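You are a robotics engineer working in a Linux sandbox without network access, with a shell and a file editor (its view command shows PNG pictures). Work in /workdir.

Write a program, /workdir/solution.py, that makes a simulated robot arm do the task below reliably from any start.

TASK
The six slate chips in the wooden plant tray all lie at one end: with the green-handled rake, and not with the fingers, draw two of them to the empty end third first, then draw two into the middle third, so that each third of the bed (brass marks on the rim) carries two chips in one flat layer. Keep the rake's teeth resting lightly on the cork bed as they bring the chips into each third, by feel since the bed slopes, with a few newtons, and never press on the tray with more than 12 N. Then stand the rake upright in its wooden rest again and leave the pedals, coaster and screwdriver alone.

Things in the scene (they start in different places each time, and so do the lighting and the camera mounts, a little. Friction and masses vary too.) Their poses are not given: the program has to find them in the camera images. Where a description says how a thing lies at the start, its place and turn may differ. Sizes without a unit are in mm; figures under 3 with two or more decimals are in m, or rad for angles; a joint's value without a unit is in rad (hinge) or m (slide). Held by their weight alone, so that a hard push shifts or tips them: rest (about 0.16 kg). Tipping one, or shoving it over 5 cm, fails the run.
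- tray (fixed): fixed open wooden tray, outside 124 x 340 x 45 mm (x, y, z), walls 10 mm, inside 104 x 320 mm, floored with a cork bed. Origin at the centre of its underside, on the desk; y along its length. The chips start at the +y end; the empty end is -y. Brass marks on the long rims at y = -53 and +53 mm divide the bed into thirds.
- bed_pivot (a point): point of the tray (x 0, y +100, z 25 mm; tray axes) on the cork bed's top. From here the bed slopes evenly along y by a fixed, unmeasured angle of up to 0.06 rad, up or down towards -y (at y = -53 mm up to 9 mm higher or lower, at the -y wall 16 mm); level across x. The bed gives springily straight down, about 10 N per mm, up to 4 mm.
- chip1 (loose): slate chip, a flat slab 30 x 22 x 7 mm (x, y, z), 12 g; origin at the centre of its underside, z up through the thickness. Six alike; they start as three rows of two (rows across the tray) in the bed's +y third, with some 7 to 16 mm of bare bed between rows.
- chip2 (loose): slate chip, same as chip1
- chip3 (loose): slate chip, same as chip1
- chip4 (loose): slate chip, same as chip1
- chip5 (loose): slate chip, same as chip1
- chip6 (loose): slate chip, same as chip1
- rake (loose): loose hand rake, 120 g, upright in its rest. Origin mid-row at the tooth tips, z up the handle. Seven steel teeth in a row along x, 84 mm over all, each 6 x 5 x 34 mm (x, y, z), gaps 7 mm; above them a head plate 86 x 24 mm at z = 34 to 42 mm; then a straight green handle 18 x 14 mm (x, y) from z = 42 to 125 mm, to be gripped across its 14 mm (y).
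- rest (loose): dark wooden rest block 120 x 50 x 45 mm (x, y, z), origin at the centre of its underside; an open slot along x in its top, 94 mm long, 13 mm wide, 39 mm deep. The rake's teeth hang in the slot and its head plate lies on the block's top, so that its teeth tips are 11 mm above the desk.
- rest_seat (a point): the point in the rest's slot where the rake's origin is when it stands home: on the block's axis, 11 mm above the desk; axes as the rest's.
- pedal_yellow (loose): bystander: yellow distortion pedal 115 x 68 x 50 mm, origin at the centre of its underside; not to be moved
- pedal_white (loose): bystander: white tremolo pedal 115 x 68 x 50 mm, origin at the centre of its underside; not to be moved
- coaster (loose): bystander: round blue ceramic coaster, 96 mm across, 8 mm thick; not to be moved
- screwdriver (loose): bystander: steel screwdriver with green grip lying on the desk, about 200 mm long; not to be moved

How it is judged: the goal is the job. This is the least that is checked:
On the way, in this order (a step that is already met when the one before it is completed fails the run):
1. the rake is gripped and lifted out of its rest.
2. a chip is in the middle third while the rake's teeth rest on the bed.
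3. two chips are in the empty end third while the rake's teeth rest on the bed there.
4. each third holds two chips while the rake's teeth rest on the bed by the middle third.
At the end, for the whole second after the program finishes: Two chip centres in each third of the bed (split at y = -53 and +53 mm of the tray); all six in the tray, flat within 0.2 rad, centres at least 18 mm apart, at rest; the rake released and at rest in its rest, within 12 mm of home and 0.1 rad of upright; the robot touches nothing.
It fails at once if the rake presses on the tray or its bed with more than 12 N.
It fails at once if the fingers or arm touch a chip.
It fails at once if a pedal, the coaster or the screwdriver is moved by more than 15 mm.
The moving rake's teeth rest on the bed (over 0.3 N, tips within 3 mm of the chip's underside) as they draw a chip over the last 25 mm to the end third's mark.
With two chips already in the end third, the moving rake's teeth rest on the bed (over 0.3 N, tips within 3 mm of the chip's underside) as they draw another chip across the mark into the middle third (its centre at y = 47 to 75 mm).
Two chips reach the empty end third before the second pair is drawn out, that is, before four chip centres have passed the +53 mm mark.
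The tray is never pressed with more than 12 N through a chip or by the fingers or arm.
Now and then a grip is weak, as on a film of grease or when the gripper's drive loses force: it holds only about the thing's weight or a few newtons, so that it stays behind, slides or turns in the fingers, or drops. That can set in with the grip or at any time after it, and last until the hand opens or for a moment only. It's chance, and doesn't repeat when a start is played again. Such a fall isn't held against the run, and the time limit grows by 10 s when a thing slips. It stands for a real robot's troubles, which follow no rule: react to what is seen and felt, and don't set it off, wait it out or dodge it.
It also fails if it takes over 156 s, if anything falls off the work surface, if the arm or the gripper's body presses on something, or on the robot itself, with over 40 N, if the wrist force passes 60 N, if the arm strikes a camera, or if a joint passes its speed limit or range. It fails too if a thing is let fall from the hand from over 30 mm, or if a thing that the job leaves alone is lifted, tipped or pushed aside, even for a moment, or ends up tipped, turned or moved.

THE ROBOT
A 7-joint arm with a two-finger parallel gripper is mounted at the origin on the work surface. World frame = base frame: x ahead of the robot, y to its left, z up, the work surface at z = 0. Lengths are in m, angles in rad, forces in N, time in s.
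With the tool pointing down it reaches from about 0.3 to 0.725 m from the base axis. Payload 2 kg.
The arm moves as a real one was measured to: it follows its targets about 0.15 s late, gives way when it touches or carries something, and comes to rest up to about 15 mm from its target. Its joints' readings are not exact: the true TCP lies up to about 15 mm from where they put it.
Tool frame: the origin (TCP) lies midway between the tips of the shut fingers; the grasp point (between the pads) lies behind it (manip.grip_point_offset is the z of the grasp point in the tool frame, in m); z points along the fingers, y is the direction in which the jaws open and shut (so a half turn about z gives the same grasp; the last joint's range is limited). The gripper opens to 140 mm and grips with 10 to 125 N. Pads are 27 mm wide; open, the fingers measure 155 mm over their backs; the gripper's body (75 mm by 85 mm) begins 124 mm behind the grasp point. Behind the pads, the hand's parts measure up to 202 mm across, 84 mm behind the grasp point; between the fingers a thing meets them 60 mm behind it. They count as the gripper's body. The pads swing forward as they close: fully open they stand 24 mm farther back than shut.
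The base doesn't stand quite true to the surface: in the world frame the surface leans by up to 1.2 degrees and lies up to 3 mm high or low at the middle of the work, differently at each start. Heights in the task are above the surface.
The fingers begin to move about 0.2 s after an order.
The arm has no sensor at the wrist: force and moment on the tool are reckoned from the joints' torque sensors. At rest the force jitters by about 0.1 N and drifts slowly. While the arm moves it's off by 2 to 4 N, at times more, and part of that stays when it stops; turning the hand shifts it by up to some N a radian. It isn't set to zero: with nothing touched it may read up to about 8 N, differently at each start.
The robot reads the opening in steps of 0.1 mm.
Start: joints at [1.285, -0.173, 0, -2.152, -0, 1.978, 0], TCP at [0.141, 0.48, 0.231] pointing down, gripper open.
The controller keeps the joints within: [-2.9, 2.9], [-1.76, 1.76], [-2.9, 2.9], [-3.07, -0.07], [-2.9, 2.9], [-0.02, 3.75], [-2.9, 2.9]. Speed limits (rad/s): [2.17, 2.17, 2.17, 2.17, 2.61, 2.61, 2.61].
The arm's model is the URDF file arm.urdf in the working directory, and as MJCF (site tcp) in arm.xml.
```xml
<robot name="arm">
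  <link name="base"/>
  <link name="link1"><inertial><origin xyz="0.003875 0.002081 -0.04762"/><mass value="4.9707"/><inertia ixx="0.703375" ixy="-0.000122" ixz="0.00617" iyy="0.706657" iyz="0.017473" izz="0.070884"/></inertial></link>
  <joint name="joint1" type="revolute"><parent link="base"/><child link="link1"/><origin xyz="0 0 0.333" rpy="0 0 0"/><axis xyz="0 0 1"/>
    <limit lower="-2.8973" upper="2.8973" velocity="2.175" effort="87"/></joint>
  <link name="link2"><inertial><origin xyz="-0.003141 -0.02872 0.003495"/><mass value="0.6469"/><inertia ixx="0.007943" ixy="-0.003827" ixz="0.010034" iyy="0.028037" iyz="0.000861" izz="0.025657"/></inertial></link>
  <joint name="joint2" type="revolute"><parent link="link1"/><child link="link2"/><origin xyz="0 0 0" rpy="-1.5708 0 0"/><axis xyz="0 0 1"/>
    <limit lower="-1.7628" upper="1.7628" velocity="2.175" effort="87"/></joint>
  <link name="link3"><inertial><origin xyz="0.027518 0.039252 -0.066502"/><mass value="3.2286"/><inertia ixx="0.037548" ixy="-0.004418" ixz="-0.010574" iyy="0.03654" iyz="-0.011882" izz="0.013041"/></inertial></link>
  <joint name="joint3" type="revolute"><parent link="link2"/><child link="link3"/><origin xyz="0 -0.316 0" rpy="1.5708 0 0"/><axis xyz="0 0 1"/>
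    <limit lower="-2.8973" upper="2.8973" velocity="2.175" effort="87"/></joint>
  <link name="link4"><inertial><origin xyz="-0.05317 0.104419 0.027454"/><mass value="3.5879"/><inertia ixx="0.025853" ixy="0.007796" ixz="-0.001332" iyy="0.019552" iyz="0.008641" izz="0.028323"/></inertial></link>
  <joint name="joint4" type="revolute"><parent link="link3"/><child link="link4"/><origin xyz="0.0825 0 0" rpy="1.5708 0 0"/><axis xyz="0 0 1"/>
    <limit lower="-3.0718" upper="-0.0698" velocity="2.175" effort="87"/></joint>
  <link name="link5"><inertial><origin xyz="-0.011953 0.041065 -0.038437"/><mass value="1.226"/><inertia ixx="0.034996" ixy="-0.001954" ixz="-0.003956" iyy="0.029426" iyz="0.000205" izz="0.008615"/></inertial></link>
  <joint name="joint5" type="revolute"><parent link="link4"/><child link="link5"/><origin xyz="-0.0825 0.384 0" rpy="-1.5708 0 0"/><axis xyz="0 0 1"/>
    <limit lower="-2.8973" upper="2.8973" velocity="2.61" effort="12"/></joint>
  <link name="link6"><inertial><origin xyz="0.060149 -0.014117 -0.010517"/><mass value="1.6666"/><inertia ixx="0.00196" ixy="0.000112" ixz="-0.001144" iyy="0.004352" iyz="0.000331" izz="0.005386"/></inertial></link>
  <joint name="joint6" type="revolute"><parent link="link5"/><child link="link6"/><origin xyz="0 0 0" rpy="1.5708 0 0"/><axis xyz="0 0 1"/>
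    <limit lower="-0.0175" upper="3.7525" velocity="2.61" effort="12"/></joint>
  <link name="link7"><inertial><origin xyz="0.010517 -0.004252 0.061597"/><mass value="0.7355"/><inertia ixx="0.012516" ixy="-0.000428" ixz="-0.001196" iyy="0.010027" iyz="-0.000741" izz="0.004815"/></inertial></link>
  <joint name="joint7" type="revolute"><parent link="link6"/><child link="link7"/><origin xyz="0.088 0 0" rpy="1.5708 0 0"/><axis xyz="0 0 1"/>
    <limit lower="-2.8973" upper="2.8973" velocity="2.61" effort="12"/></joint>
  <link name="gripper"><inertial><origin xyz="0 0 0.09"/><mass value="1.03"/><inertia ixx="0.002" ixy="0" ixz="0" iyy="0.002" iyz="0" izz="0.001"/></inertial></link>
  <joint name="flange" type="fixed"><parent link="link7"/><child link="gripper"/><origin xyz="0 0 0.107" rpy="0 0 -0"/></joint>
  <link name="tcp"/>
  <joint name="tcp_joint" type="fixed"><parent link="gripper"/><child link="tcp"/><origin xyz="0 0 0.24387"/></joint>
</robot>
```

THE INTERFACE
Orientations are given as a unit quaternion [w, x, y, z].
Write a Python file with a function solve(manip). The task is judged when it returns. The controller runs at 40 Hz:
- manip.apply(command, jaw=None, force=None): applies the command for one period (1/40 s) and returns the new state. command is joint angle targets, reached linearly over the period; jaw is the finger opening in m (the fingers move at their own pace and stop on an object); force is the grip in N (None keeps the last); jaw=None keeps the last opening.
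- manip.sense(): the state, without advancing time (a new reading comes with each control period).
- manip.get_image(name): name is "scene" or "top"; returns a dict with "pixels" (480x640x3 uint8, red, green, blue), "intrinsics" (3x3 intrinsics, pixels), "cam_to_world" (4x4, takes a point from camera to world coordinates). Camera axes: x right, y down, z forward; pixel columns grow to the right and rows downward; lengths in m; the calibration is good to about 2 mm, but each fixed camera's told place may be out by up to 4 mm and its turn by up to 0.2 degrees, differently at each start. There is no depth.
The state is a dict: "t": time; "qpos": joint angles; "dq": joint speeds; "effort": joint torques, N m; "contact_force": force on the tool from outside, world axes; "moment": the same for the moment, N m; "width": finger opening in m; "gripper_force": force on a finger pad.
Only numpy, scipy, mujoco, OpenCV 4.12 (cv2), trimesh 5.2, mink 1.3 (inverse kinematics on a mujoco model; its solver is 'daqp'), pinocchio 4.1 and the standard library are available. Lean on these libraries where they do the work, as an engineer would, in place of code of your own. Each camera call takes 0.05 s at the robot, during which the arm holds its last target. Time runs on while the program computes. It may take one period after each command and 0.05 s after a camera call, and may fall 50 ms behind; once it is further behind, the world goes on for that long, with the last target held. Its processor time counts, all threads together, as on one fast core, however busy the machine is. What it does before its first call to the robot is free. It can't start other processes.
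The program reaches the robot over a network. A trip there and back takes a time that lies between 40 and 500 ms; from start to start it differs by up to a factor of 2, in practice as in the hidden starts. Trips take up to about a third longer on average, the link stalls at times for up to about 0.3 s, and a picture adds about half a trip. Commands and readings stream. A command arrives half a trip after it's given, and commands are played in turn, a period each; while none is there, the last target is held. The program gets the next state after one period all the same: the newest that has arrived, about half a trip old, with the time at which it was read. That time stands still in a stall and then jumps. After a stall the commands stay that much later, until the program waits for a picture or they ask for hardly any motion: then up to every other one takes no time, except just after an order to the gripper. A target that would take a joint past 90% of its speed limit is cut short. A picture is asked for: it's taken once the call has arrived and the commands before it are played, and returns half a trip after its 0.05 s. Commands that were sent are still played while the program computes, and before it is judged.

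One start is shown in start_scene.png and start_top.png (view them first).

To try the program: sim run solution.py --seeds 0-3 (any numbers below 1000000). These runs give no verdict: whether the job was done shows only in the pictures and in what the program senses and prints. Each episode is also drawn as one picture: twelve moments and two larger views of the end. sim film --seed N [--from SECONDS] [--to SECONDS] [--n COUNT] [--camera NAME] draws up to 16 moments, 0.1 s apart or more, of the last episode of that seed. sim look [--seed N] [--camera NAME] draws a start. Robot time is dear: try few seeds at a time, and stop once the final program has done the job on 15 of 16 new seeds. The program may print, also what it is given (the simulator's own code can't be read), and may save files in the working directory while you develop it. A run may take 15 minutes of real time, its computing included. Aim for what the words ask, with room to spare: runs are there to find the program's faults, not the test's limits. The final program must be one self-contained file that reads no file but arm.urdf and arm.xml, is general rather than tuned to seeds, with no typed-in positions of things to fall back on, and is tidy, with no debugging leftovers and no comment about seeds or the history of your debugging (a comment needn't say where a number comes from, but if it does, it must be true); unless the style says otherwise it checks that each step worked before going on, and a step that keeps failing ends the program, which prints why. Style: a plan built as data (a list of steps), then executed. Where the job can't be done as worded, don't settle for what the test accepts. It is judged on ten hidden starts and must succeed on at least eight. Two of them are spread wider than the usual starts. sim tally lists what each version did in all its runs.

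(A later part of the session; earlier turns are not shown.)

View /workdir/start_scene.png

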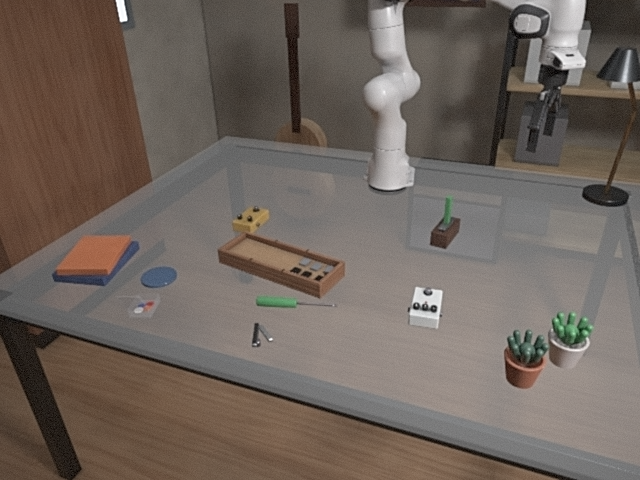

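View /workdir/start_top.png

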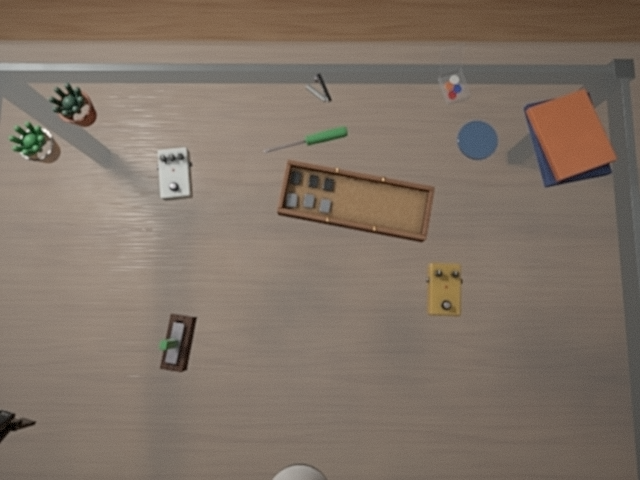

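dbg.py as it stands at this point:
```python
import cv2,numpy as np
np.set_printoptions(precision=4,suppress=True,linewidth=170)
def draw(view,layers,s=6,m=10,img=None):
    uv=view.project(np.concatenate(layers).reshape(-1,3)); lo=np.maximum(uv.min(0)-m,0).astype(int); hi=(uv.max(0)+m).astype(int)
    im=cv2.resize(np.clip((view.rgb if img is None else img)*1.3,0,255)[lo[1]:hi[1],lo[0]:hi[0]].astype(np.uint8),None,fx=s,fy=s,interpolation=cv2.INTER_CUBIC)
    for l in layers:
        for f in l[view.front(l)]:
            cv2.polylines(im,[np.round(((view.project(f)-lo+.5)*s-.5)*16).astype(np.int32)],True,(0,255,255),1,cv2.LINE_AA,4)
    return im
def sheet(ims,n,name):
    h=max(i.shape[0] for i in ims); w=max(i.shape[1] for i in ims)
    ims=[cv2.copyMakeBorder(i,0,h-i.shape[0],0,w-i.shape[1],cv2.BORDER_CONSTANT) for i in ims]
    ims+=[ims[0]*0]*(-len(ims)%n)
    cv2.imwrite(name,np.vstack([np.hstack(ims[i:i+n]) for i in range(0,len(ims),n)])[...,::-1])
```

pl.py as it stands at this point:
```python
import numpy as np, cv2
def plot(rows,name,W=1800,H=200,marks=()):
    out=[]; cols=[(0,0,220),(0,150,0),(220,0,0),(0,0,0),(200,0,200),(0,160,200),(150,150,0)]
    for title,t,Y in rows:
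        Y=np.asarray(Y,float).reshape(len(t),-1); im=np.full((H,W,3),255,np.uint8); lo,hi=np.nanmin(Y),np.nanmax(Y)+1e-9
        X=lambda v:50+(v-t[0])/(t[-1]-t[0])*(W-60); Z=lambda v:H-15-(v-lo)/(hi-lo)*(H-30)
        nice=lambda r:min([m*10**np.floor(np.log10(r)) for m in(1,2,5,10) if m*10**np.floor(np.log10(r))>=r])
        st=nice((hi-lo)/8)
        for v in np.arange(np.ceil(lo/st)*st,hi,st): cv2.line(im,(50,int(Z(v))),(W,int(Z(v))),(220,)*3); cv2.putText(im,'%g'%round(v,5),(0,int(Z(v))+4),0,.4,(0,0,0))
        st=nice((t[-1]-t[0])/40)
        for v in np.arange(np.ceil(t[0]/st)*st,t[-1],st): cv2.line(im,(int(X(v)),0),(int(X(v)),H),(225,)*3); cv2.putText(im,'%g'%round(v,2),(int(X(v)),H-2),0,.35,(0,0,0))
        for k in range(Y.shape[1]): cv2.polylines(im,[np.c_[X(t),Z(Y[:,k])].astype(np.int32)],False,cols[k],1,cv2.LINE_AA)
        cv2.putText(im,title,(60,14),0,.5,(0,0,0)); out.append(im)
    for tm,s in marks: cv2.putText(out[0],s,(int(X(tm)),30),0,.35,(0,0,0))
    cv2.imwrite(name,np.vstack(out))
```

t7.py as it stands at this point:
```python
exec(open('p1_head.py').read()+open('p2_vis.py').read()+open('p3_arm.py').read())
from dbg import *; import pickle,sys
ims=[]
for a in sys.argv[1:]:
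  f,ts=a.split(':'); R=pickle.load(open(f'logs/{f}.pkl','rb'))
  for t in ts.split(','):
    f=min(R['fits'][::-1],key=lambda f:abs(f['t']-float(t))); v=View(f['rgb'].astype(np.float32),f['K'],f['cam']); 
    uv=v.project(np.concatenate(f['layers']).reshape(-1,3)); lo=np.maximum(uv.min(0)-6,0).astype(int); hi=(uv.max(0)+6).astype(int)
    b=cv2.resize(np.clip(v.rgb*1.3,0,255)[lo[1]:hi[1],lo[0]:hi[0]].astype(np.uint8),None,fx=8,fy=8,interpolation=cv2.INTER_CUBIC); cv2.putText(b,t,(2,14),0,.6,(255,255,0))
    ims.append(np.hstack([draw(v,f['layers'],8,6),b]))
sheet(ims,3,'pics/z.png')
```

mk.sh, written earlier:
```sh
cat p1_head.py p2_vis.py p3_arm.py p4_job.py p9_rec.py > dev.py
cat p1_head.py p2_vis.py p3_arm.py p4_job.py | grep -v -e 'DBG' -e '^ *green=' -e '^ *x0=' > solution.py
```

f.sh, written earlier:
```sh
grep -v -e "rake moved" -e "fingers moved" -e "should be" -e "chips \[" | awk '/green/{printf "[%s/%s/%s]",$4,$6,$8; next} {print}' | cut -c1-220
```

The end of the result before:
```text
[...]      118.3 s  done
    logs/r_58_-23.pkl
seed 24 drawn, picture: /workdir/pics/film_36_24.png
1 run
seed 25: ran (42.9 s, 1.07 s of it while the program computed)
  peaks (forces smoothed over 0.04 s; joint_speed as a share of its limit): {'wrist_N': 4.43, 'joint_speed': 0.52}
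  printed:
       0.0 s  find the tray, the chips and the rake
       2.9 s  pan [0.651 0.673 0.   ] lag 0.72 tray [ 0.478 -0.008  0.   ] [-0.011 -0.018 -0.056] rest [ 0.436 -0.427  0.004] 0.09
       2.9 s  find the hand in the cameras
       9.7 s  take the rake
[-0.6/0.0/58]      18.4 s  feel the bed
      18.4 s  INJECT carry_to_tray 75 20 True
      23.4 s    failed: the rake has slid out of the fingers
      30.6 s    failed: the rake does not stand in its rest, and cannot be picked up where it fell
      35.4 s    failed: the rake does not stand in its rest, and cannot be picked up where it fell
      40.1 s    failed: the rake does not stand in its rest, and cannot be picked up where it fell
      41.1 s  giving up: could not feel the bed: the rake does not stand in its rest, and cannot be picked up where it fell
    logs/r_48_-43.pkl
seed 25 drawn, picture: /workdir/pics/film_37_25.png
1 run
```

```bash
cd /workdir; python - <<'E'
import pickle; from dbg import *; from pl import plot
R=pickle.load(open('logs/r_60_27.pkl','rb')); L=[l for l in R['log'] if 12<l['t']<46]; g=lambda k:np.array([l[k] for l in L]); t=g('t')
plot([('F',t,g('contact_force')),('w',t,np.clip(g('width'),0.012,.016)*1e3),('gf',t,np.clip(g('gripper_force'),0,70))],'pics/p.png')
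E
python t7.py r_60_27:17.9,21.7,28.9,35.9,42.9,47
```

View /workdir/pics/p.png

View /workdir/pics/z.png

View /workdir/pics/film_37_25.png

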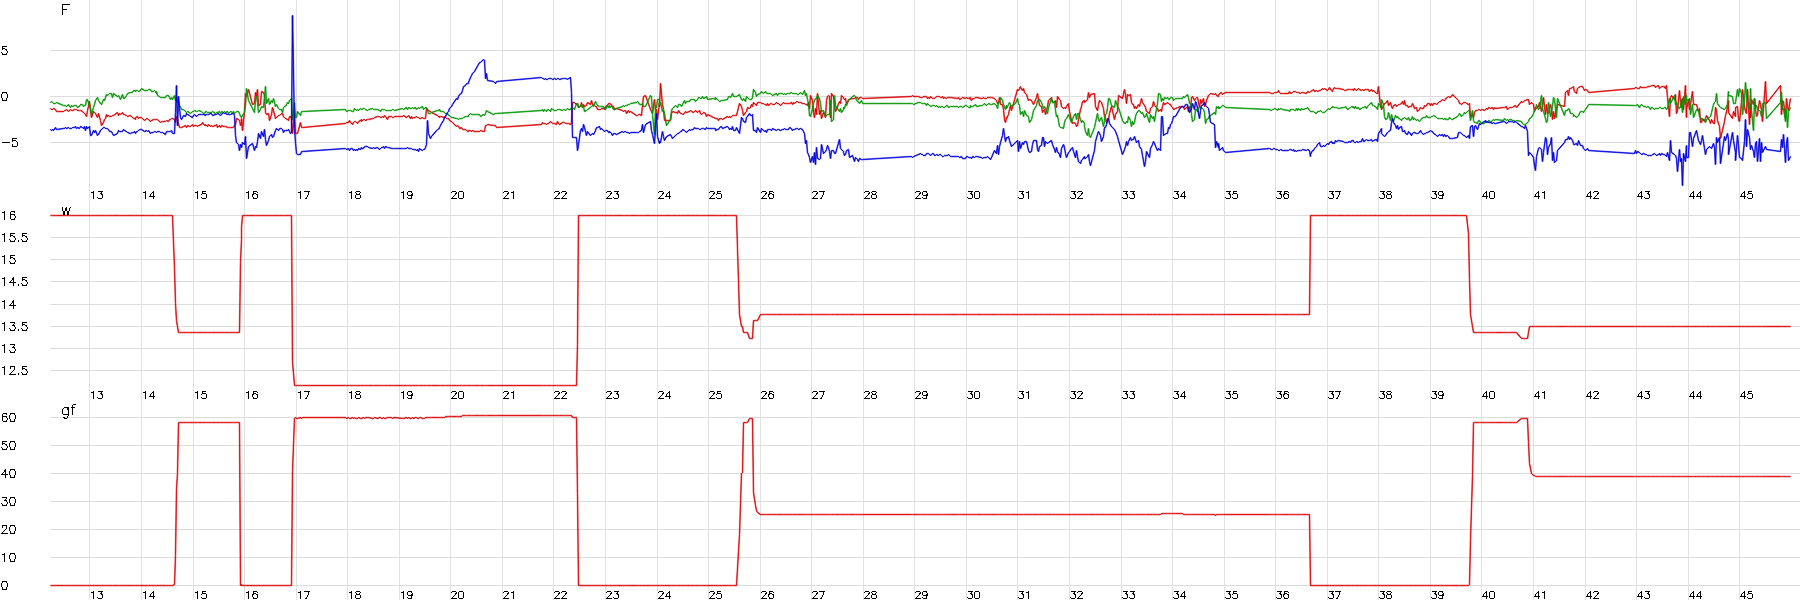

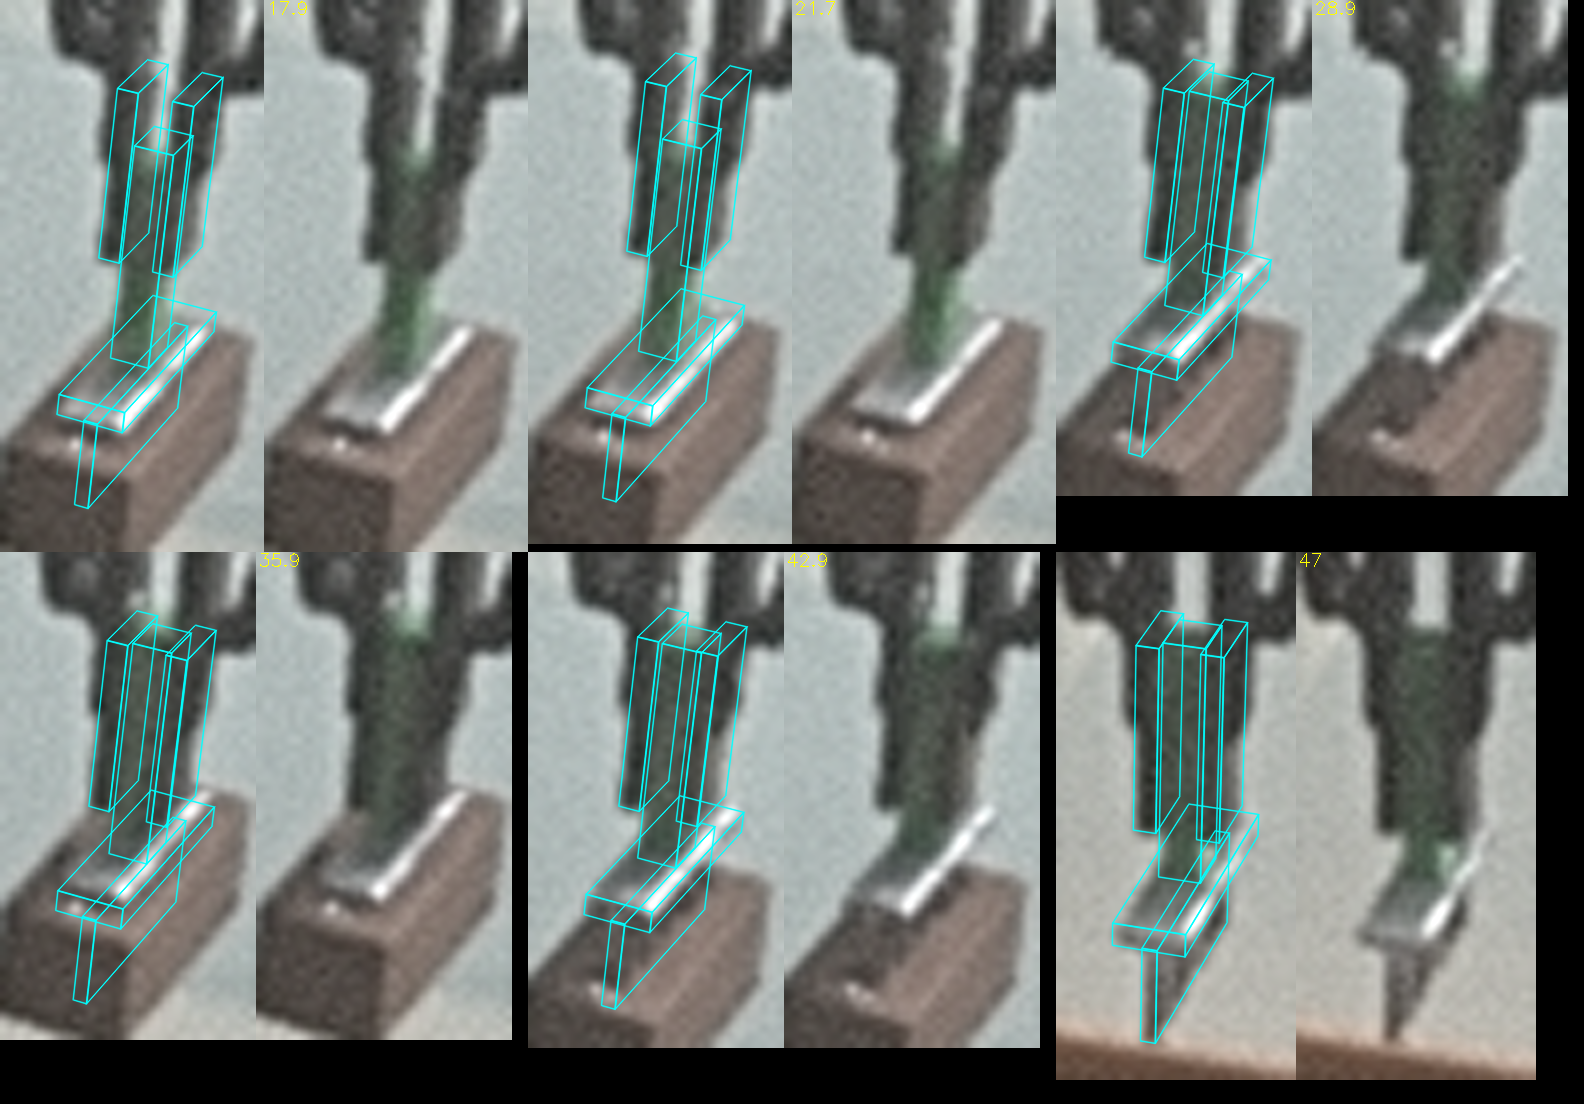

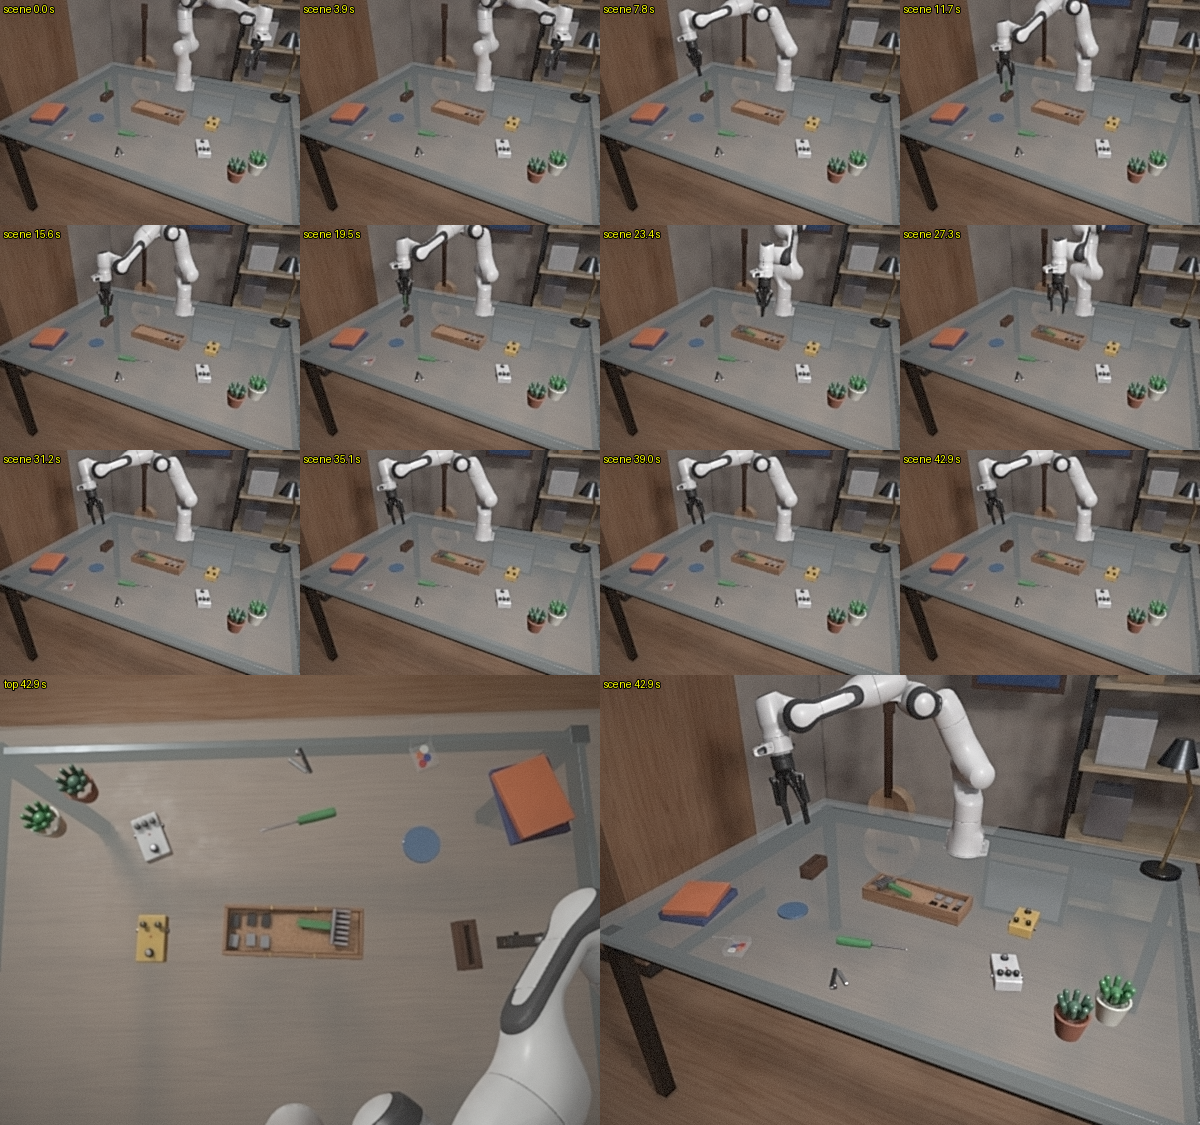

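```bash
cd /workdir && grep -n "GRIP_FORCE" p*.py; cat mk.sh f.sh; cat solution.py
```

```text
p1_head.py:37:GRIP_FORCE = 60.0               # N
p3_arm.py:83:        self.state = self.manip.apply(target, jaw, GRIP_FORCE)
p4_job.py:261:        slipping = abs(x[SLIDE] - self.x[SLIDE]) > 0.0075 or arm.weakest_grip < GRIP_FORCE / 2
cat p1_head.py p2_vis.py p3_arm.py p4_job.py p9_rec.py > dev.py
cat p1_head.py p2_vis.py p3_arm.py p4_job.py | grep -v -e 'DBG' -e '^ *green=' -e '^ *x0=' > solution.py
grep -v -e "rake moved" -e "fingers moved" -e "should be" -e "chips \[" | awk '/green/{printf "[%s/%s/%s]",$4,$6,$8; next} {print}' | cut -c1-220
"""Rake two chips into each third of the tray, then stand the rake in its rest again.

Seeing:  box models of the tray, chips, rest, rake and finger pads are fitted to the pictures.
Knowing: a Kalman filter holds the joint readings' errors, the rake's place in the hand and the
         bed's slope; pictures and touches update it.
Moving:  the arm is a spring with joint friction, so each target is offset by the torque needed.
Doing:   PLAN, at the end of the file, lists the steps; each is checked before the next begins.
"""
from collections import deque, namedtuple

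import cv2
import mink
import mujoco
import numpy as np
from scipy.spatial.transform import Rotation

cv2.setNumThreads(1)

MM = 1e-3
DT = 0.025
UP = np.array([0.0, 0.0, 1.0])

# Geometry from the task, m.
MARK = 0.053                    # the brass marks, either side of the tray's centre
PIVOT_Y, PIVOT_Z = 0.100, 0.025
CHIP_HALF = np.array([0.015, 0.011])
CHIP_HEIGHT = 0.007
TOOTH_HALF = 0.0025
ROW_HALF = 0.042
HANDLE_WIDTH = 0.014
SEAT_Z, REST_TOP = 0.011, 0.045
BED_STIFFNESS = 1e4             # N/m
RAKE_WEIGHT = 1.18              # N

GRIP_HEIGHT = 0.062             # fingertips above the teeth's tips
OPENING = 0.07                  # of the fingers, to pass the handle
GRIP_FORCE = 60.0               # N
PRESS = 4.0                     # N, teeth on the bed
HOVER = 0.016                   # teeth over the bed when passing above the chips
CARRY = 0.105                   # teeth over the desk when passing above everything else


class Failed(Exception):
    """A step did not work; it may be tried again."""


# ---------------------------------------------------------------- geometry

def pose(p=(0, 0, 0), yaw=0.0, roll=0.0, pitch=0.0):
    T = np.eye(4)
    T[:3, :3] = Rotation.from_euler("xyz", [roll, pitch, yaw]).as_matrix()
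    T[:3, 3] = p
    return T


def place(T, points):
    return np.asarray(points) @ T[:3, :3].T + T[:3, 3]


def between(A, B):
    """B in the frame A."""
    return np.linalg.solve(A, B)


def angles(T):
    """Roll, pitch, yaw."""
    return Rotation.from_matrix(T[:3, :3]).as_euler("xyz")


def facing_ahead(T):
    """T, or T after a half turn, whichever has its x axis pointing away from the robot."""
    return T if T[0, 0] >= 0 else T @ pose(yaw=np.pi)


def grid(xs, ys, z):
    X, Y = np.meshgrid(xs, ys, indexing="ij")
    return np.stack([X, Y, np.full_like(X, z)], -1)


def jacobian(f, x, step=2e-4):
    r = f(x)
    return r, np.stack([(f(x + step * e) - r) / step for e in np.eye(len(x))], 1).astype(float)


# ---------------------------------------------------------------- box models (sizes in mm)
# A model is a list of layers, nearest the camera first; a layer is an array of quadrilaterals.

def box(T, lo, hi):
    """Faces -x, +x, -y, +y, bottom, top; each counter-clockwise seen from outside."""
    corners = [[x, y, z] for x in (lo[0], hi[0]) for y in (lo[1], hi[1]) for z in (lo[2], hi[2])]
    order = [[0, 1, 3, 2], [4, 6, 7, 5], [0, 4, 5, 1], [2, 3, 7, 6], [0, 2, 6, 4], [1, 5, 7, 3]]
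    return place(T, np.array(corners) * MM)[order]


def bed_frame(tray, slope):
    """The tray's frame, raised and tipped so that z = 0 is the top of the bed."""
    return tray @ pose((0, 0, PIVOT_Z - slope * PIVOT_Y), roll=slope)


def tray_block(tray):
    return box(tray, (-62, -170, 0), (62, 170, 45))


def tray_shell(tray):
    rims = [((-62, -170, 0), (-52, 170, 45)), ((52, -170, 0), (62, 170, 45)),
            ((-52, -170, 0), (52, -160, 45)), ((-52, 160, 0), (52, 170, 45))]
    return np.concatenate([tray_block(tray)[:4]] + [box(tray, *rim)[5:] for rim in rims])


def chip_box(bed, chip):
    return box(bed @ pose((chip[0], chip[1], 0), chip[2]), (-15, -11, 0), (15, 11, 7))


def tray_model(tray, slope, chips=()):
    bed = bed_frame(tray, slope)
    floor = box(bed, (-52, -160, -1), (52, 160, 0))[5:]
    walls = box(tray, (-52, -160, 0), (52, 160, 45))[:4, ::-1]
    return [tray_shell(tray)] + [chip_box(bed, chip) for chip in chips] + [floor, walls]


def rest_model(rest):
    return [box(rest, (-60, -25, 0), (60, 25, 45))]


def rake_model(rake):
    """Handle, head plate, row of teeth."""
    return [box(rake, (-9, -7, 42), (9, 7, 125)), box(rake, (-43, -12, 34), (43, 12, 42)),
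            box(rake, (-42, -2.5, 0), (42, 2.5, 34))]


def pad_model(hand, width, eye, length=65):
    """The two finger pads, the one nearer to the eye first. They swing on 100 mm links."""
    half = width / MM / 2
    tip = 100 - np.sqrt(100 ** 2 - (half - 5) ** 2)
    pads = [box(hand, (-13.5, y, tip), (13.5, y + 7.5, tip + length)) for y in (half, -half - 7.5)]
    return pads if (eye - hand[:3, 3]) @ hand[:3, 1] > 0 else pads[::-1]


# ---------------------------------------------------------------- fitting models to pictures

LIGHT_BLUR, COLOUR_BLUR = 0.9, 1.9   # pixels; the cameras smear colour more than brightness


class View:
    """A picture with its camera."""

    def __init__(self, rgb, intrinsics, camera):
        self.rgb, self.intrinsics, self.camera = rgb, intrinsics, camera
        self.eye = camera[:3, 3]

    def moved(self, correction):
        return View(self.rgb, self.intrinsics, self.camera @ correction)

    def project(self, points):
        c = (points - self.eye) @ self.camera[:3, :3]
        return c[..., :2] / c[..., 2:] * np.diag(self.intrinsics)[:2] + self.intrinsics[:2, 2]

    def sample(self, image, points):
        uv = self.project(points).astype(np.float32)
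        return cv2.remap(image, uv[..., 0], uv[..., 1], cv2.INTER_LINEAR)

    def brightness(self):
        return cv2.cvtColor(self.rgb, cv2.COLOR_RGB2GRAY)

    def shares(self):
        rgb = cv2.GaussianBlur(self.rgb, (0, 0), 0.7)
        return cv2.split(rgb / (rgb.sum(2, keepdims=True) + 20))

    def greenness(self):
        r, g, b = self.shares()
        return np.clip((g - np.maximum(r, b)) / 0.1, 0, 1)

    def woodness(self):
        r, _, b = self.shares()
        return r - b

    def front(self, faces):
        """Which faces are turned to the camera."""
        normals = np.cross(faces[:, 1] - faces[:, 0], faces[:, 2] - faces[:, 1])
        return np.einsum("ij,ij->i", normals, self.eye - faces[:, 0]) > 0

    def cover(self, faces, pixels, blur):
        """The share of each pixel that each face covers in a picture blurred by so many pixels."""
        uv = self.project(faces)
        edges = np.roll(uv, -1, 1) - uv
        inward = np.stack([edges[..., 1], -edges[..., 0]], -1)
        inward *= 0.85 / blur / (np.linalg.norm(inward, axis=-1, keepdims=True) + 1e-9)
        offset = (inward * uv).sum(-1, keepdims=True)
        s = np.tanh(inward.astype(np.float32) @ pixels - offset.astype(np.float32))
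        return 0.25 * np.clip(s[:, 0] + s[:, 2], 0, 2) * np.clip(s[:, 1] + s[:, 3], 0, 2)

    def silhouette(self, layers):
        mask = np.zeros(self.rgb.shape[:2], np.uint8)
        for face in np.concatenate(layers):
            cv2.fillConvexPoly(mask, np.round(self.project(face) * 16).astype(np.int32), 1, shift=4)
        return mask


class Patch:
    """The part of a picture around a model. Face colours are solved for, so lighting is free.

    With shades given, each layer has one colour, and its faces show it in those proportions.
    """

    def __init__(self, view, layers, image=None, backdrop=None, focus=None, hidden=None,
                 smooth=0.0, blur=LIGHT_BLUR, shades=None):
        image = view.rgb if image is None else image
        reach = 2 * int(4 + smooth) + 1
        mask = cv2.dilate(view.silhouette(focus or layers), np.ones((reach, reach), np.uint8))
        if hidden:
            mask[view.silhouette(hidden) > 0] = 0
        u, v, w, h = cv2.boundingRect(mask)
        if min(w, h) < 4:
            raise Failed("what should be looked at is out of the picture")
        cut = np.s_[v:v + h, u:u + w]

        def crop(picture):
            picture = cv2.GaussianBlur(picture[cut], (0, 0), smooth) if smooth else picture[cut]
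            return picture.reshape(h * w, -1)

        self.shape, self.blur, self.shades = (h, w), np.hypot(blur, smooth), shades
        self.pixels = np.mgrid[cut][::-1].reshape(2, -1).astype(np.float32)
        self.image = crop(image)
        self.backdrop = None if backdrop is None else crop(backdrop)
        self.fronts = [view.front(layer) for layer in layers]
        self.mask = mask[cut].reshape(-1, 1).astype(np.float32)
        self.weight = self.mask

    def detail(self, columns):
        """Without the slow changes of light and shade."""
        image = np.ascontiguousarray(columns).reshape(*self.shape, -1)
        return (image - cv2.blur(image, (9, 9)).reshape(image.shape)).reshape(columns.shape)

    def misfit(self, view, layers):
        clear = np.ones(self.pixels.shape[1], np.float32)
        columns = []
        for layer, front in zip(layers, self.fronts):
            cover = view.cover(layer[front], self.pixels, self.blur)
            shown = cover if self.shades is None else np.float32(self.shades)[None, front] @ cover
            columns.append(shown * clear)
            clear = clear * np.clip(1 - cover.sum(0), 0, 1)
        target = self.image
        if self.backdrop is not None:
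            target = target - clear[:, None] * self.backdrop
        A, target = self.detail(np.concatenate(columns).T), self.detail(target)
        B = (A * self.weight).T
        colours = np.linalg.solve(B @ A + 1e-2 * np.eye(len(B)), B @ target).astype(np.float32)
        self.error = target - A @ colours
        return (self.error * np.sqrt(self.weight)).ravel()

    def reweigh(self):
        """Discount pixels that the model does not explain, such as glints and shadow edges."""
        size = np.mean(self.error ** 2, 1, keepdims=True)
        self.weight = self.mask / (1 + size / (6 * np.median(size[self.mask > 0]) + 1e-9))
        self.noise = np.sum(self.weight * size) / self.mask.sum()


def fit(patches, scenes, mean, covariance, start=None, rounds=6):
    """Robust Gauss-Newton fit with a prior; scenes(x) gives (view, layers) for each patch.

    Returns the estimate and its covariance.
    """
    shared_noise = 16  # neighbouring pixels and colour channels do not err independently
    x = np.array(mean if start is None else start, float)
    prior = np.linalg.inv(covariance)

    def misfits(x):
        return np.concatenate([patch.misfit(*scene) / np.sqrt(shared_noise * patch.noise)
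                               for patch, scene in zip(patches, scenes(x))])

    for _ in range(rounds):
        for patch, scene in zip(patches, scenes(x)):
            patch.misfit(*scene)
            patch.reweigh()
        r, J = jacobian(misfits, x)
        information = J.T @ J + prior
        step = -np.linalg.solve(information, J.T @ r + prior @ (x - mean))
        x += step
        if step @ information @ step < 0.1:
            break
    return x, np.linalg.inv(information)


def spread(*sigmas):
    return np.diag(np.square(np.hstack(sigmas)))


# ---------------------------------------------------------------- finding things

def best_rectangle(image, size, cell):
    """Contrast, centre (from the image's corner) and yaw of the brightest rectangle of a size."""
    h, w = image.shape
    inner = [int(side / cell / 2) * 2 + 1 for side in size[::-1]]
    outer = [side + 6 for side in inner]
    best = (-np.inf,)
    for yaw in np.arange(-90, 90, 2):
        turn = cv2.getRotationMatrix2D((w / 2, h / 2), -float(yaw), 1)
        turned = cv2.warpAffine(image, turn, (w, h), borderMode=cv2.BORDER_REPLICATE)
        a, b = (cv2.boxFilter(turned, -1, tuple(k), normalize=False) for k in (inner, outer))
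        ring = (b - a) / float(np.prod(outer) - np.prod(inner))
        _, contrast, _, where = cv2.minMaxLoc(a / float(np.prod(inner)) - ring)
        if contrast > best[0]:
            centre = (cv2.invertAffineTransform(turn) @ [*where, 1])[::-1] * cell
            best = contrast, centre, np.radians(yaw)
    return best


def spot_tray(top):
    """Rough x, y, yaw of the tray; the end with the grey chips is +y."""
    xs, ys = np.arange(0.1, 0.9, 0.004), np.arange(-0.6, 0.6, 0.004)
    wood = top.woodness()
    plan = top.sample(wood, grid(xs, ys, 0.04))
    contrast, centre, yaw = best_rectangle(np.clip((plan - np.median(plan)) / 0.1, 0, 1),
                                           (0.124, 0.340), 0.004)
    if contrast < 0.3:
        raise Failed("no tray in the top picture")
    x, y = centre + [xs[0], ys[0]]
    end = grid(np.linspace(-0.04, 0.04, 20), np.linspace(0.06, 0.15, 20), 0.03)
    yaw = min((yaw, yaw + np.pi), key=lambda a: top.sample(wood, place(pose((x, y, 0), a), end)).mean())
    return np.array([x, y, yaw])


def spot_rest(top, scene):
    """Rough x, y, yaw of the rest: an upright green handle in both pictures, on a dark block."""
    xs, ys = np.arange(0.0, 0.8, 0.003), np.arange(-0.7, 0.7, 0.003)
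    score = np.hypot(xs[:, None], ys) < 0.8
    for view in (top, scene):
        green = cv2.GaussianBlur(view.greenness(), (0, 0), 2)
        score = score * np.mean([view.sample(green, grid(xs, ys, z))
                                 for z in np.linspace(0.065, 0.13, 5)], 0)
    if score.max() < 0.05:
        raise Failed("no upright green handle in the pictures")
    i, j = np.unravel_index(score.argmax(), score.shape)
    near = np.arange(-0.1, 0.1, 0.002)
    plan = top.sample(top.rgb.mean(2), grid(xs[i] + near, ys[j] + near, 0.04))
    dark = cv2.morphologyEx(np.clip((1 - plan / np.median(plan)) / 0.3, 0, 1),
                            cv2.MORPH_CLOSE, np.ones((15, 15)))
    return np.array([xs[i], ys[j], best_rectangle(dark, (0.120, 0.052), 0.002)[2]])


def slateness(view, bed):
    """Zero on cork, in light or shade, and positive on grey slate; and the same relative to brightness."""
    light = cv2.GaussianBlur(view.brightness(), (0, 0), np.sqrt(COLOUR_BLUR ** 2 - LIGHT_BLUR ** 2))
    orange = view.rgb[..., 0] - view.rgb[..., 2]
    spots = place(bed, grid(np.linspace(-0.03, 0.03, 12), np.linspace(-0.15, 0.15, 60), 0))
    expected = light * float(np.median(view.sample(orange / (light + 1), spots)))
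    return expected - orange, (expected - orange) / (expected + 5)


def spot_chips(top, bed, count=6, from_y=-0.16):
    """Rough x, y, yaw on the bed of the clearest chips beyond from_y, in order of y."""
    xs, ys = np.arange(-0.052, 0.0521, MM), np.arange(from_y, 0.1601, MM)
    plan = top.sample(slateness(top, bed)[1], place(bed, grid(xs, ys, CHIP_HEIGHT)))
< truncated lines 360-865 >
...x[SLIDE]) / MM:.0f} mm)")

    def see_chips(self):
        """Swing the arm out of the top camera's way and measure all six chips."""
        ends = place(self.tray, [[0, 0.17, 0], [0, -0.17, 0]])
        bearing = np.arctan2(ends[:, 1], ends[:, 0]).max() + 0.15
        aside = self.over_tray(0)
        aside[:2, 3] = min(np.hypot(*self.tray[:2, 3]), 0.58) * np.array([np.cos(bearing), np.sin(bearing)])
        self.move_rake(*self.rise_to(CARRY), aside, settle=False)
        self.at_tray = False
        top = self.look("top")
        rough = spot_chips(top, bed_frame(self.tray, self.slope()))
        self.chips, self.chips_known = measure_chips(top, self.tray, self.slope(), rough), True
        self.say(f"  chips at y = {np.round(self.chips[:, 1] / MM).astype(int).tolist()} mm")

    def see_standing_rake(self):
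        """Take the empty hand aside and find the rake in its rest. Returns whether it is seated."""
        self.at_tray = False
        hand = self.hand()
        self.move_hand(pose(max(0.19 - hand[2, 3], 0) * UP) @ hand, self.showing_pose(), settle=False)
        top, scene = self.look("top"), self.look("scene")
        found = find_standing_rake([top, scene], self.rest)
        if found is None:
            raise Failed("the rake does not stand in its rest, and cannot be picked up where it fell")
        self.rest, rake, self.backdrop["scene"] = found[0], facing_ahead(found[1]), scene
        T = between(self.over_rest(0), rake)
        off, tilt = np.hypot(*T[:2, 3]), np.arccos(min(T[2, 2], 1))
        self.say(f"  the rake stands {off / MM:.0f} mm from home and {tilt:.2f} rad from upright")
        home = off < 0.010 and T[2, 3] < 0.005 and tilt < 0.08
        self.standing = self.seated(rake) if home else rake
        return home

    def showing_pose(self):
        """A hand pose near the rest in which both cameras see the fingertips against a light ground.

        The hand leans away from the top camera, which the wrist would otherwise block.
        """
        options = []
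        brightness = {name: cv2.erode(self.backdrop[name].brightness(), np.ones((17, 17)))
                      for name in ("top", "scene")}
        eye = self.backdrop["top"].eye
        side = np.sign(self.rest[1, 3] - eye[1])
        for dx in (0, -0.05, 0.05, -0.1, -0.15, -0.2, -0.25):
            for dy in (0.05, 0.1, 0, -0.05):
                tips = self.rest[:3, 3] + [dx, side * dy, 0.175]
                lean = max(0.6 - np.arctan2(abs(tips[1] - eye[1]), eye[2] - tips[2]), 0)
                hand = pose(tips, roll=-side * lean)
                wrist = np.hypot(*place(hand, 0.35 * UP)[:2])
                ground = min(self.backdrop[name].sample(image, tips[None, None]).item()
                             for name, image in brightness.items())
                cost = np.hypot(dx, dy - 0.05) + 0.01 * max(80 - ground, 0) + 10 * max(wrist - 0.7, 0)
                options.append((cost, hand))
        return min(options, key=lambda option: option[0])[1]

    # ---- holding the rake

    def close_on(self, rake, *sigmas):
        """Shut the fingers on the rake, which stands at the given pose (sigmas: its x, z, pitch)."""
        arm = self.arm
        arm.shut_jaws()
        if abs(arm.state["width"] - HANDLE_WIDTH) > 0.003:
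            raise Failed(f"the fingers shut to {arm.state['width'] / MM:.0f} mm, so not on the handle")

        def apart(x):
            T = between(rake, self.rake(x))
            return T[0, 3], T[2, 3], angles(T)[1]

        self.doubt(GRIP, 0.05, 0.05, 0.5)
        self.learn(apart, *sigmas)
        self.holding, self.slipped, self.bed_felt = True, False, False
        arm.payload, arm.weakest_grip = RAKE_WEIGHT, arm.state["gripper_force"]

    def let_go(self, opening):
        self.arm.open_jaws(opening)
        self.holding, self.slipped, self.arm.payload = False, False, 0.0

    def pick_from_rest(self):
        """Grip the rake and lift it, at first only so far that a rake that slips stays in the slot."""
        if self.standing is None:
            self.let_go(OPENING)
            self.see_standing_rake()
            self.x, self.P = (part.copy() for part in self.belief_at_rest)
        rake, self.standing = self.standing, None
        held = self.over_rest(0)
        held[:3, 3] = place(rake, GRIP_HEIGHT * UP)
        if np.linalg.norm(between(held, self.hand())[:2, 3]) > 0.015:
            self.move_hand(pose(0.1 * UP) @ held, held, jaw=OPENING)
            self.see_fingers("scene")
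        self.move_hand(held)
        self.close_on(rake, 0.001, 0.0005, 0.005)
        self.belief_at_rest, self.regripped = (self.x.copy(), self.P.copy()), False
        self.move_rake(pose(0.026 * UP) @ self.rake(), speed=0.05)
        self.check_rake(in_slot=True)

    def regrip_on_bed(self):
        """Stand the rake on its teeth, let it lean in the loosened fingers, and take it afresh."""
        _, y, height = self.teeth()
        if height < CHIP_HEIGHT + 0.003 and abs(self.bare_spot(y) - y) > 0.01:
            self.chips_known = False
        if height > CHIP_HEIGHT + 0.003:
            y = self.bare_spot(y)
            self.hop_to(y, self.safe_height(y))
            self.see_rake()
        self.feel_down(max(self.teeth()[2], 0) + self.safe_height(y))
        self.see_rake()
        where = between(self.tray, self.rake())
        rake = facing_ahead(self.tray @ pose(where[:3, 3], angles(where)[2]))
        self.let_go(0.03)
        self.move_hand(rake @ pose(GRIP_HEIGHT * UP), speed=0.03)
        self.close_on(rake, 0.002, 0.002, 0.005)
        self.regripped = True
        if not self.has_drawn:
            self.doubt(SLOPE, 0.02)  # the slip may have spoilt the touches
        self.lift_off_bed()

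    def lift_off_bed(self):
        """Only a little, so that a rake that stays behind is still between the fingers."""
        self.move_rake(self.over_bed(self.teeth()[1] + 0.002, HOVER), speed=0.03)
        self.check_rake()

    def set_in_rest(self):
        """Lower the rake into the slot by feel and let go of it."""
        if between(self.rest, self.rake())[2, 3] > REST_TOP or self.at_tray:
            self.carry_to_rest()
        for dx, dy in np.array([(0, 0), (0, 3), (0, -3), (-4, 0), (4, 0)]) * MM:
            height = between(self.over_rest(0), self.rake())[2, 3]
            if dx or dy or height > REST_TOP - SEAT_Z:
                height = REST_TOP - SEAT_Z + 0.005
                above = self.over_rest(height) @ pose((dx, dy, 0))
                rake = self.rake()
                self.move_rake(pose((above[2, 3] - rake[2, 3]) * UP) @ rake, above)
            self.feel_down(height + 0.008, speed=0.008)
            self.see_rake(in_slot=True)
            if between(self.over_rest(0), self.rake())[2, 3] < 0.012:
                self.standing = self.seated(self.rake())
                self.let_go(OPENING)
                return
            self.say("  the teeth missed the slot")
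        raise Failed("the teeth do not go into the slot")

    def carry_to_rest(self):
        """Back to the belief that held at the rest, apart from what has changed in the grip."""
        way = self.rise_to(CARRY)
        x, P = (part.copy() for part in self.belief_at_rest)
        if self.regripped or abs(self.x[SLIDE] - x[SLIDE]) > 0.002:
            x[GRIP] = self.x[GRIP]
            P[GRIP, GRIP] += spread(0.002, 0.001, 0.01)
        self.x, self.P, self.at_tray, self.bed_felt = x, P, False, False
        self.move_rake(*way, self.over_rest(CARRY - SEAT_Z))
        self.see_rake()

    # ---- raking

    def carry_to_tray(self, y):
        if not self.at_tray:
            self.move_rake(*self.rise_to(CARRY), self.over_tray(y))
            self.at_tray = True
            if not self.bed_felt:
                self.doubt(SHIFT, [0.0015] * 3)
            self.check_rake()

    def touch_bed(self, y):
        height = self.safe_height(y)
        self.hop_to(y, height)
        force = self.feel_down(2 * height + 0.004)
        self.check_rake()
        if not force:
            raise Failed("the teeth did not meet the bed")
        self.learn(lambda x: self.teeth(x)[2] + force / BED_STIFFNESS, 0.0003)

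    def enter_gap(self, y, yaw, room):
        """Set the teeth on the bed between two rows; the height at which they stop tells chip from cork."""
        if self.teeth()[2] < 2 * HOVER:  # a rake that trailed on the bed would sweep the rows together
            self.hop_to(self.bare_spot(y), HOVER, yaw)
            self.check_rake()
        self.hop_to(y, HOVER, yaw)
        self.check_rake()
        for aside in np.array([0, -1, 1]) * np.clip(room + 0.0005, 0.0015, 0.004):
            self.hop_to(y + aside, CHIP_HEIGHT + 0.004, yaw)
            force = self.feel_down(CHIP_HEIGHT + 0.0095)
            self.check_rake()
            if self.teeth()[2] < -0.003:
                self.slipped = True
                raise Failed("the hand went lower than the bed allows, so the rake has slid up in it")
            if force and self.teeth()[2] < CHIP_HEIGHT / 2:
                self.learn(lambda x: self.teeth(x)[2] + force / BED_STIFFNESS, 0.0003)
                return
            self.say("  the teeth did not come down on the bed")
            self.hop_to(self.teeth()[1], HOVER, yaw)
        self.chips_known = self.bed_felt = False
        self.doubt(GRIP, 0, 0.003, 0)
        raise Failed("the teeth do not get between the rows")

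    def draw_to(self, goal, speed=0.025):
        """Draw the rake along the bed, following the height it feels and holding the force on it."""
        arm = self.arm
        arm.restart()
        self.chips_known = False
        y, yaw = self.teeth()[1], angles(between(facing_ahead(self.tray), self.rake()))[2]
        to_hand = np.linalg.inv(self.grip())
        t, height, press, forces = 0.0, self.teeth()[2], PRESS, []
        while y > goal:
            t += DT
            y -= speed * DT * min(t / 0.5, 1, np.sqrt((y - goal) / 0.006) + 0.05)
            _, y_felt, height_felt = self.teeth()
            forces.append(arm.state["contact_force"][2] - self.force_zero)
            if y_felt - y > speed * (arm.lag + 0.4) + 0.015 or np.mean(forces[-8:]) > 2.3 * PRESS:
                self.move_rake(self.over_bed(y_felt + 0.002, HOVER), speed=0.05)
                raise Failed("the rake met too much resistance")
            height = np.clip(height + DT / 0.8 * (height_felt - height), -0.008, 0.008)
            press = np.clip(press + 0.3 * DT * (PRESS - forces[-1]), PRESS - 1.0, PRESS + 1.5)
            push = self.tray[:3, :3] @ [0, -DRAG * PRESS * min(t / 0.5, 1), -press]
            self.track(self.over_bed(y, height, yaw * max(1 - t / 2, 0)) @ to_hand, push=push)
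        arm.settle(push=-press * UP)
        self.has_drawn = True
        self.say(f"  drawn with {np.mean(forces):.1f} N on the bed")

    # ---- the plan's steps; each can be begun again from wherever it failed

    def look_around(self):
        arm = self.arm
        began = arm.state["t"]
        top, scene = arm.picture("top", 2), arm.picture("scene", 2)
        arm.lag = (arm.state["t"] - began) / 4
        self.tray, self.rest, self.scene_turn = survey(top, scene)
        self.standing = self.over_rest(0)
        scene = scene.moved(self.scene_turn)
        self.backdrop = {"top": top, "scene": scene, "bare": without_rake(scene, self.standing)}
        self.chips = measure_chips(top, self.tray, 0, spot_chips(top, bed_frame(self.tray, 0)))
        if thirds(self.chips) != (0, 0, 6):
            raise Failed("the six chips do not all show at one end of the tray")
        self.chips_known, self.chips_turn = True, square_on_chips(scene, self.tray, self.chips)

    def find_hand(self):
        self.move_hand(self.showing_pose(), jaw=0.0, speed=0.3)
        self.see_fingers("top", "scene", search=True)
        self.belief_at_rest = self.x.copy(), self.P.copy()

    def hold_rake(self):
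        """Have the rake firmly in hand, whatever has happened to it."""
        if self.holding and self.slipped:
            if self.at_tray:
                self.regrip_on_bed()
            else:
                self.set_in_rest()
        if not self.holding:
            self.pick_from_rest()

    def feel_bed(self):
        """Touch the bare bed for its height and, unless that is known, its slope."""
        self.hold_rake()
        if self.bed_felt:
            return
        spots = [self.bare_spot(y) for y in (0.02, -0.05)]
        self.carry_to_tray(spots[0])
        self.touch_bed(spots[0])
        if self.P[SLOPE, SLOPE].item() > 0.008 ** 2:
            self.touch_bed(spots[1])
        self.bed_felt = True
        self.say(f"  the bed slopes by {self.slope():+.3f} rad")

    def draw_pair(self, first, goal, wanted):
        """Draw two chips (counted from the empty end) to y = goal, so that the thirds hold wanted."""
        def done():
            if not self.chips_known:
                self.see_chips()
            off = np.abs(self.chips[first:first + 2, 1] - goal).max()
            return thirds(self.chips) == wanted and off < 0.045

        self.hold_rake()
        if done():
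            return
        y, yaw, room = gap_between(self.chips[first:first + 2], self.chips[first + 2:])
        if y < goal + 0.03 or room < -0.002:
            raise Failed(f"the thirds hold {thirds(self.chips)} chips, and no pair can be drawn")
        self.feel_bed()
        self.carry_to_tray(y)
        self.enter_gap(y, yaw, room)
        self.draw_to(goal + CHIP_HALF[1] + TOOTH_HALF)
        self.lift_off_bed()
        if not done():
            raise Failed(f"the thirds hold {thirds(self.chips)} chips")

    def return_rake(self):
        if self.holding:
            self.set_in_rest()
        if not self.see_standing_rake():
            self.pick_from_rest()
            self.move_rake(*self.rise_to(CARRY))
            raise Failed("the rake was not seated")


# ---------------------------------------------------------------- the plan

Step = namedtuple("Step", "title action args", defaults=[()])

PLAN = [
    Step("find the tray, the chips and the rake", Job.look_around),
    Step("find the hand in the cameras", Job.find_hand),
    Step("take the rake", Job.hold_rake),
    Step("feel the bed", Job.feel_bed),
    Step("draw two chips to the empty end", Job.draw_pair, (0, -2 * MARK, (2, 0, 4))),
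    Step("draw two chips into the middle", Job.draw_pair, (2, 0.0, (2, 2, 2))),
    Step("stand the rake in its rest", Job.return_rake),
]
TRIES = 4


def solve(manip):
    job = Job(manip)
    for step in PLAN:
        job.say(step.title)
        for _ in range(TRIES):
            try:
                step.action(job, *step.args)
                break
            except Failed as failure:
                reason = failure
                job.say(f"  failed: {reason}")
                job.arm.settle()
        else:
            job.say(f"giving up: could not {step.title}: {reason}")
            return
    job.say("done")
```

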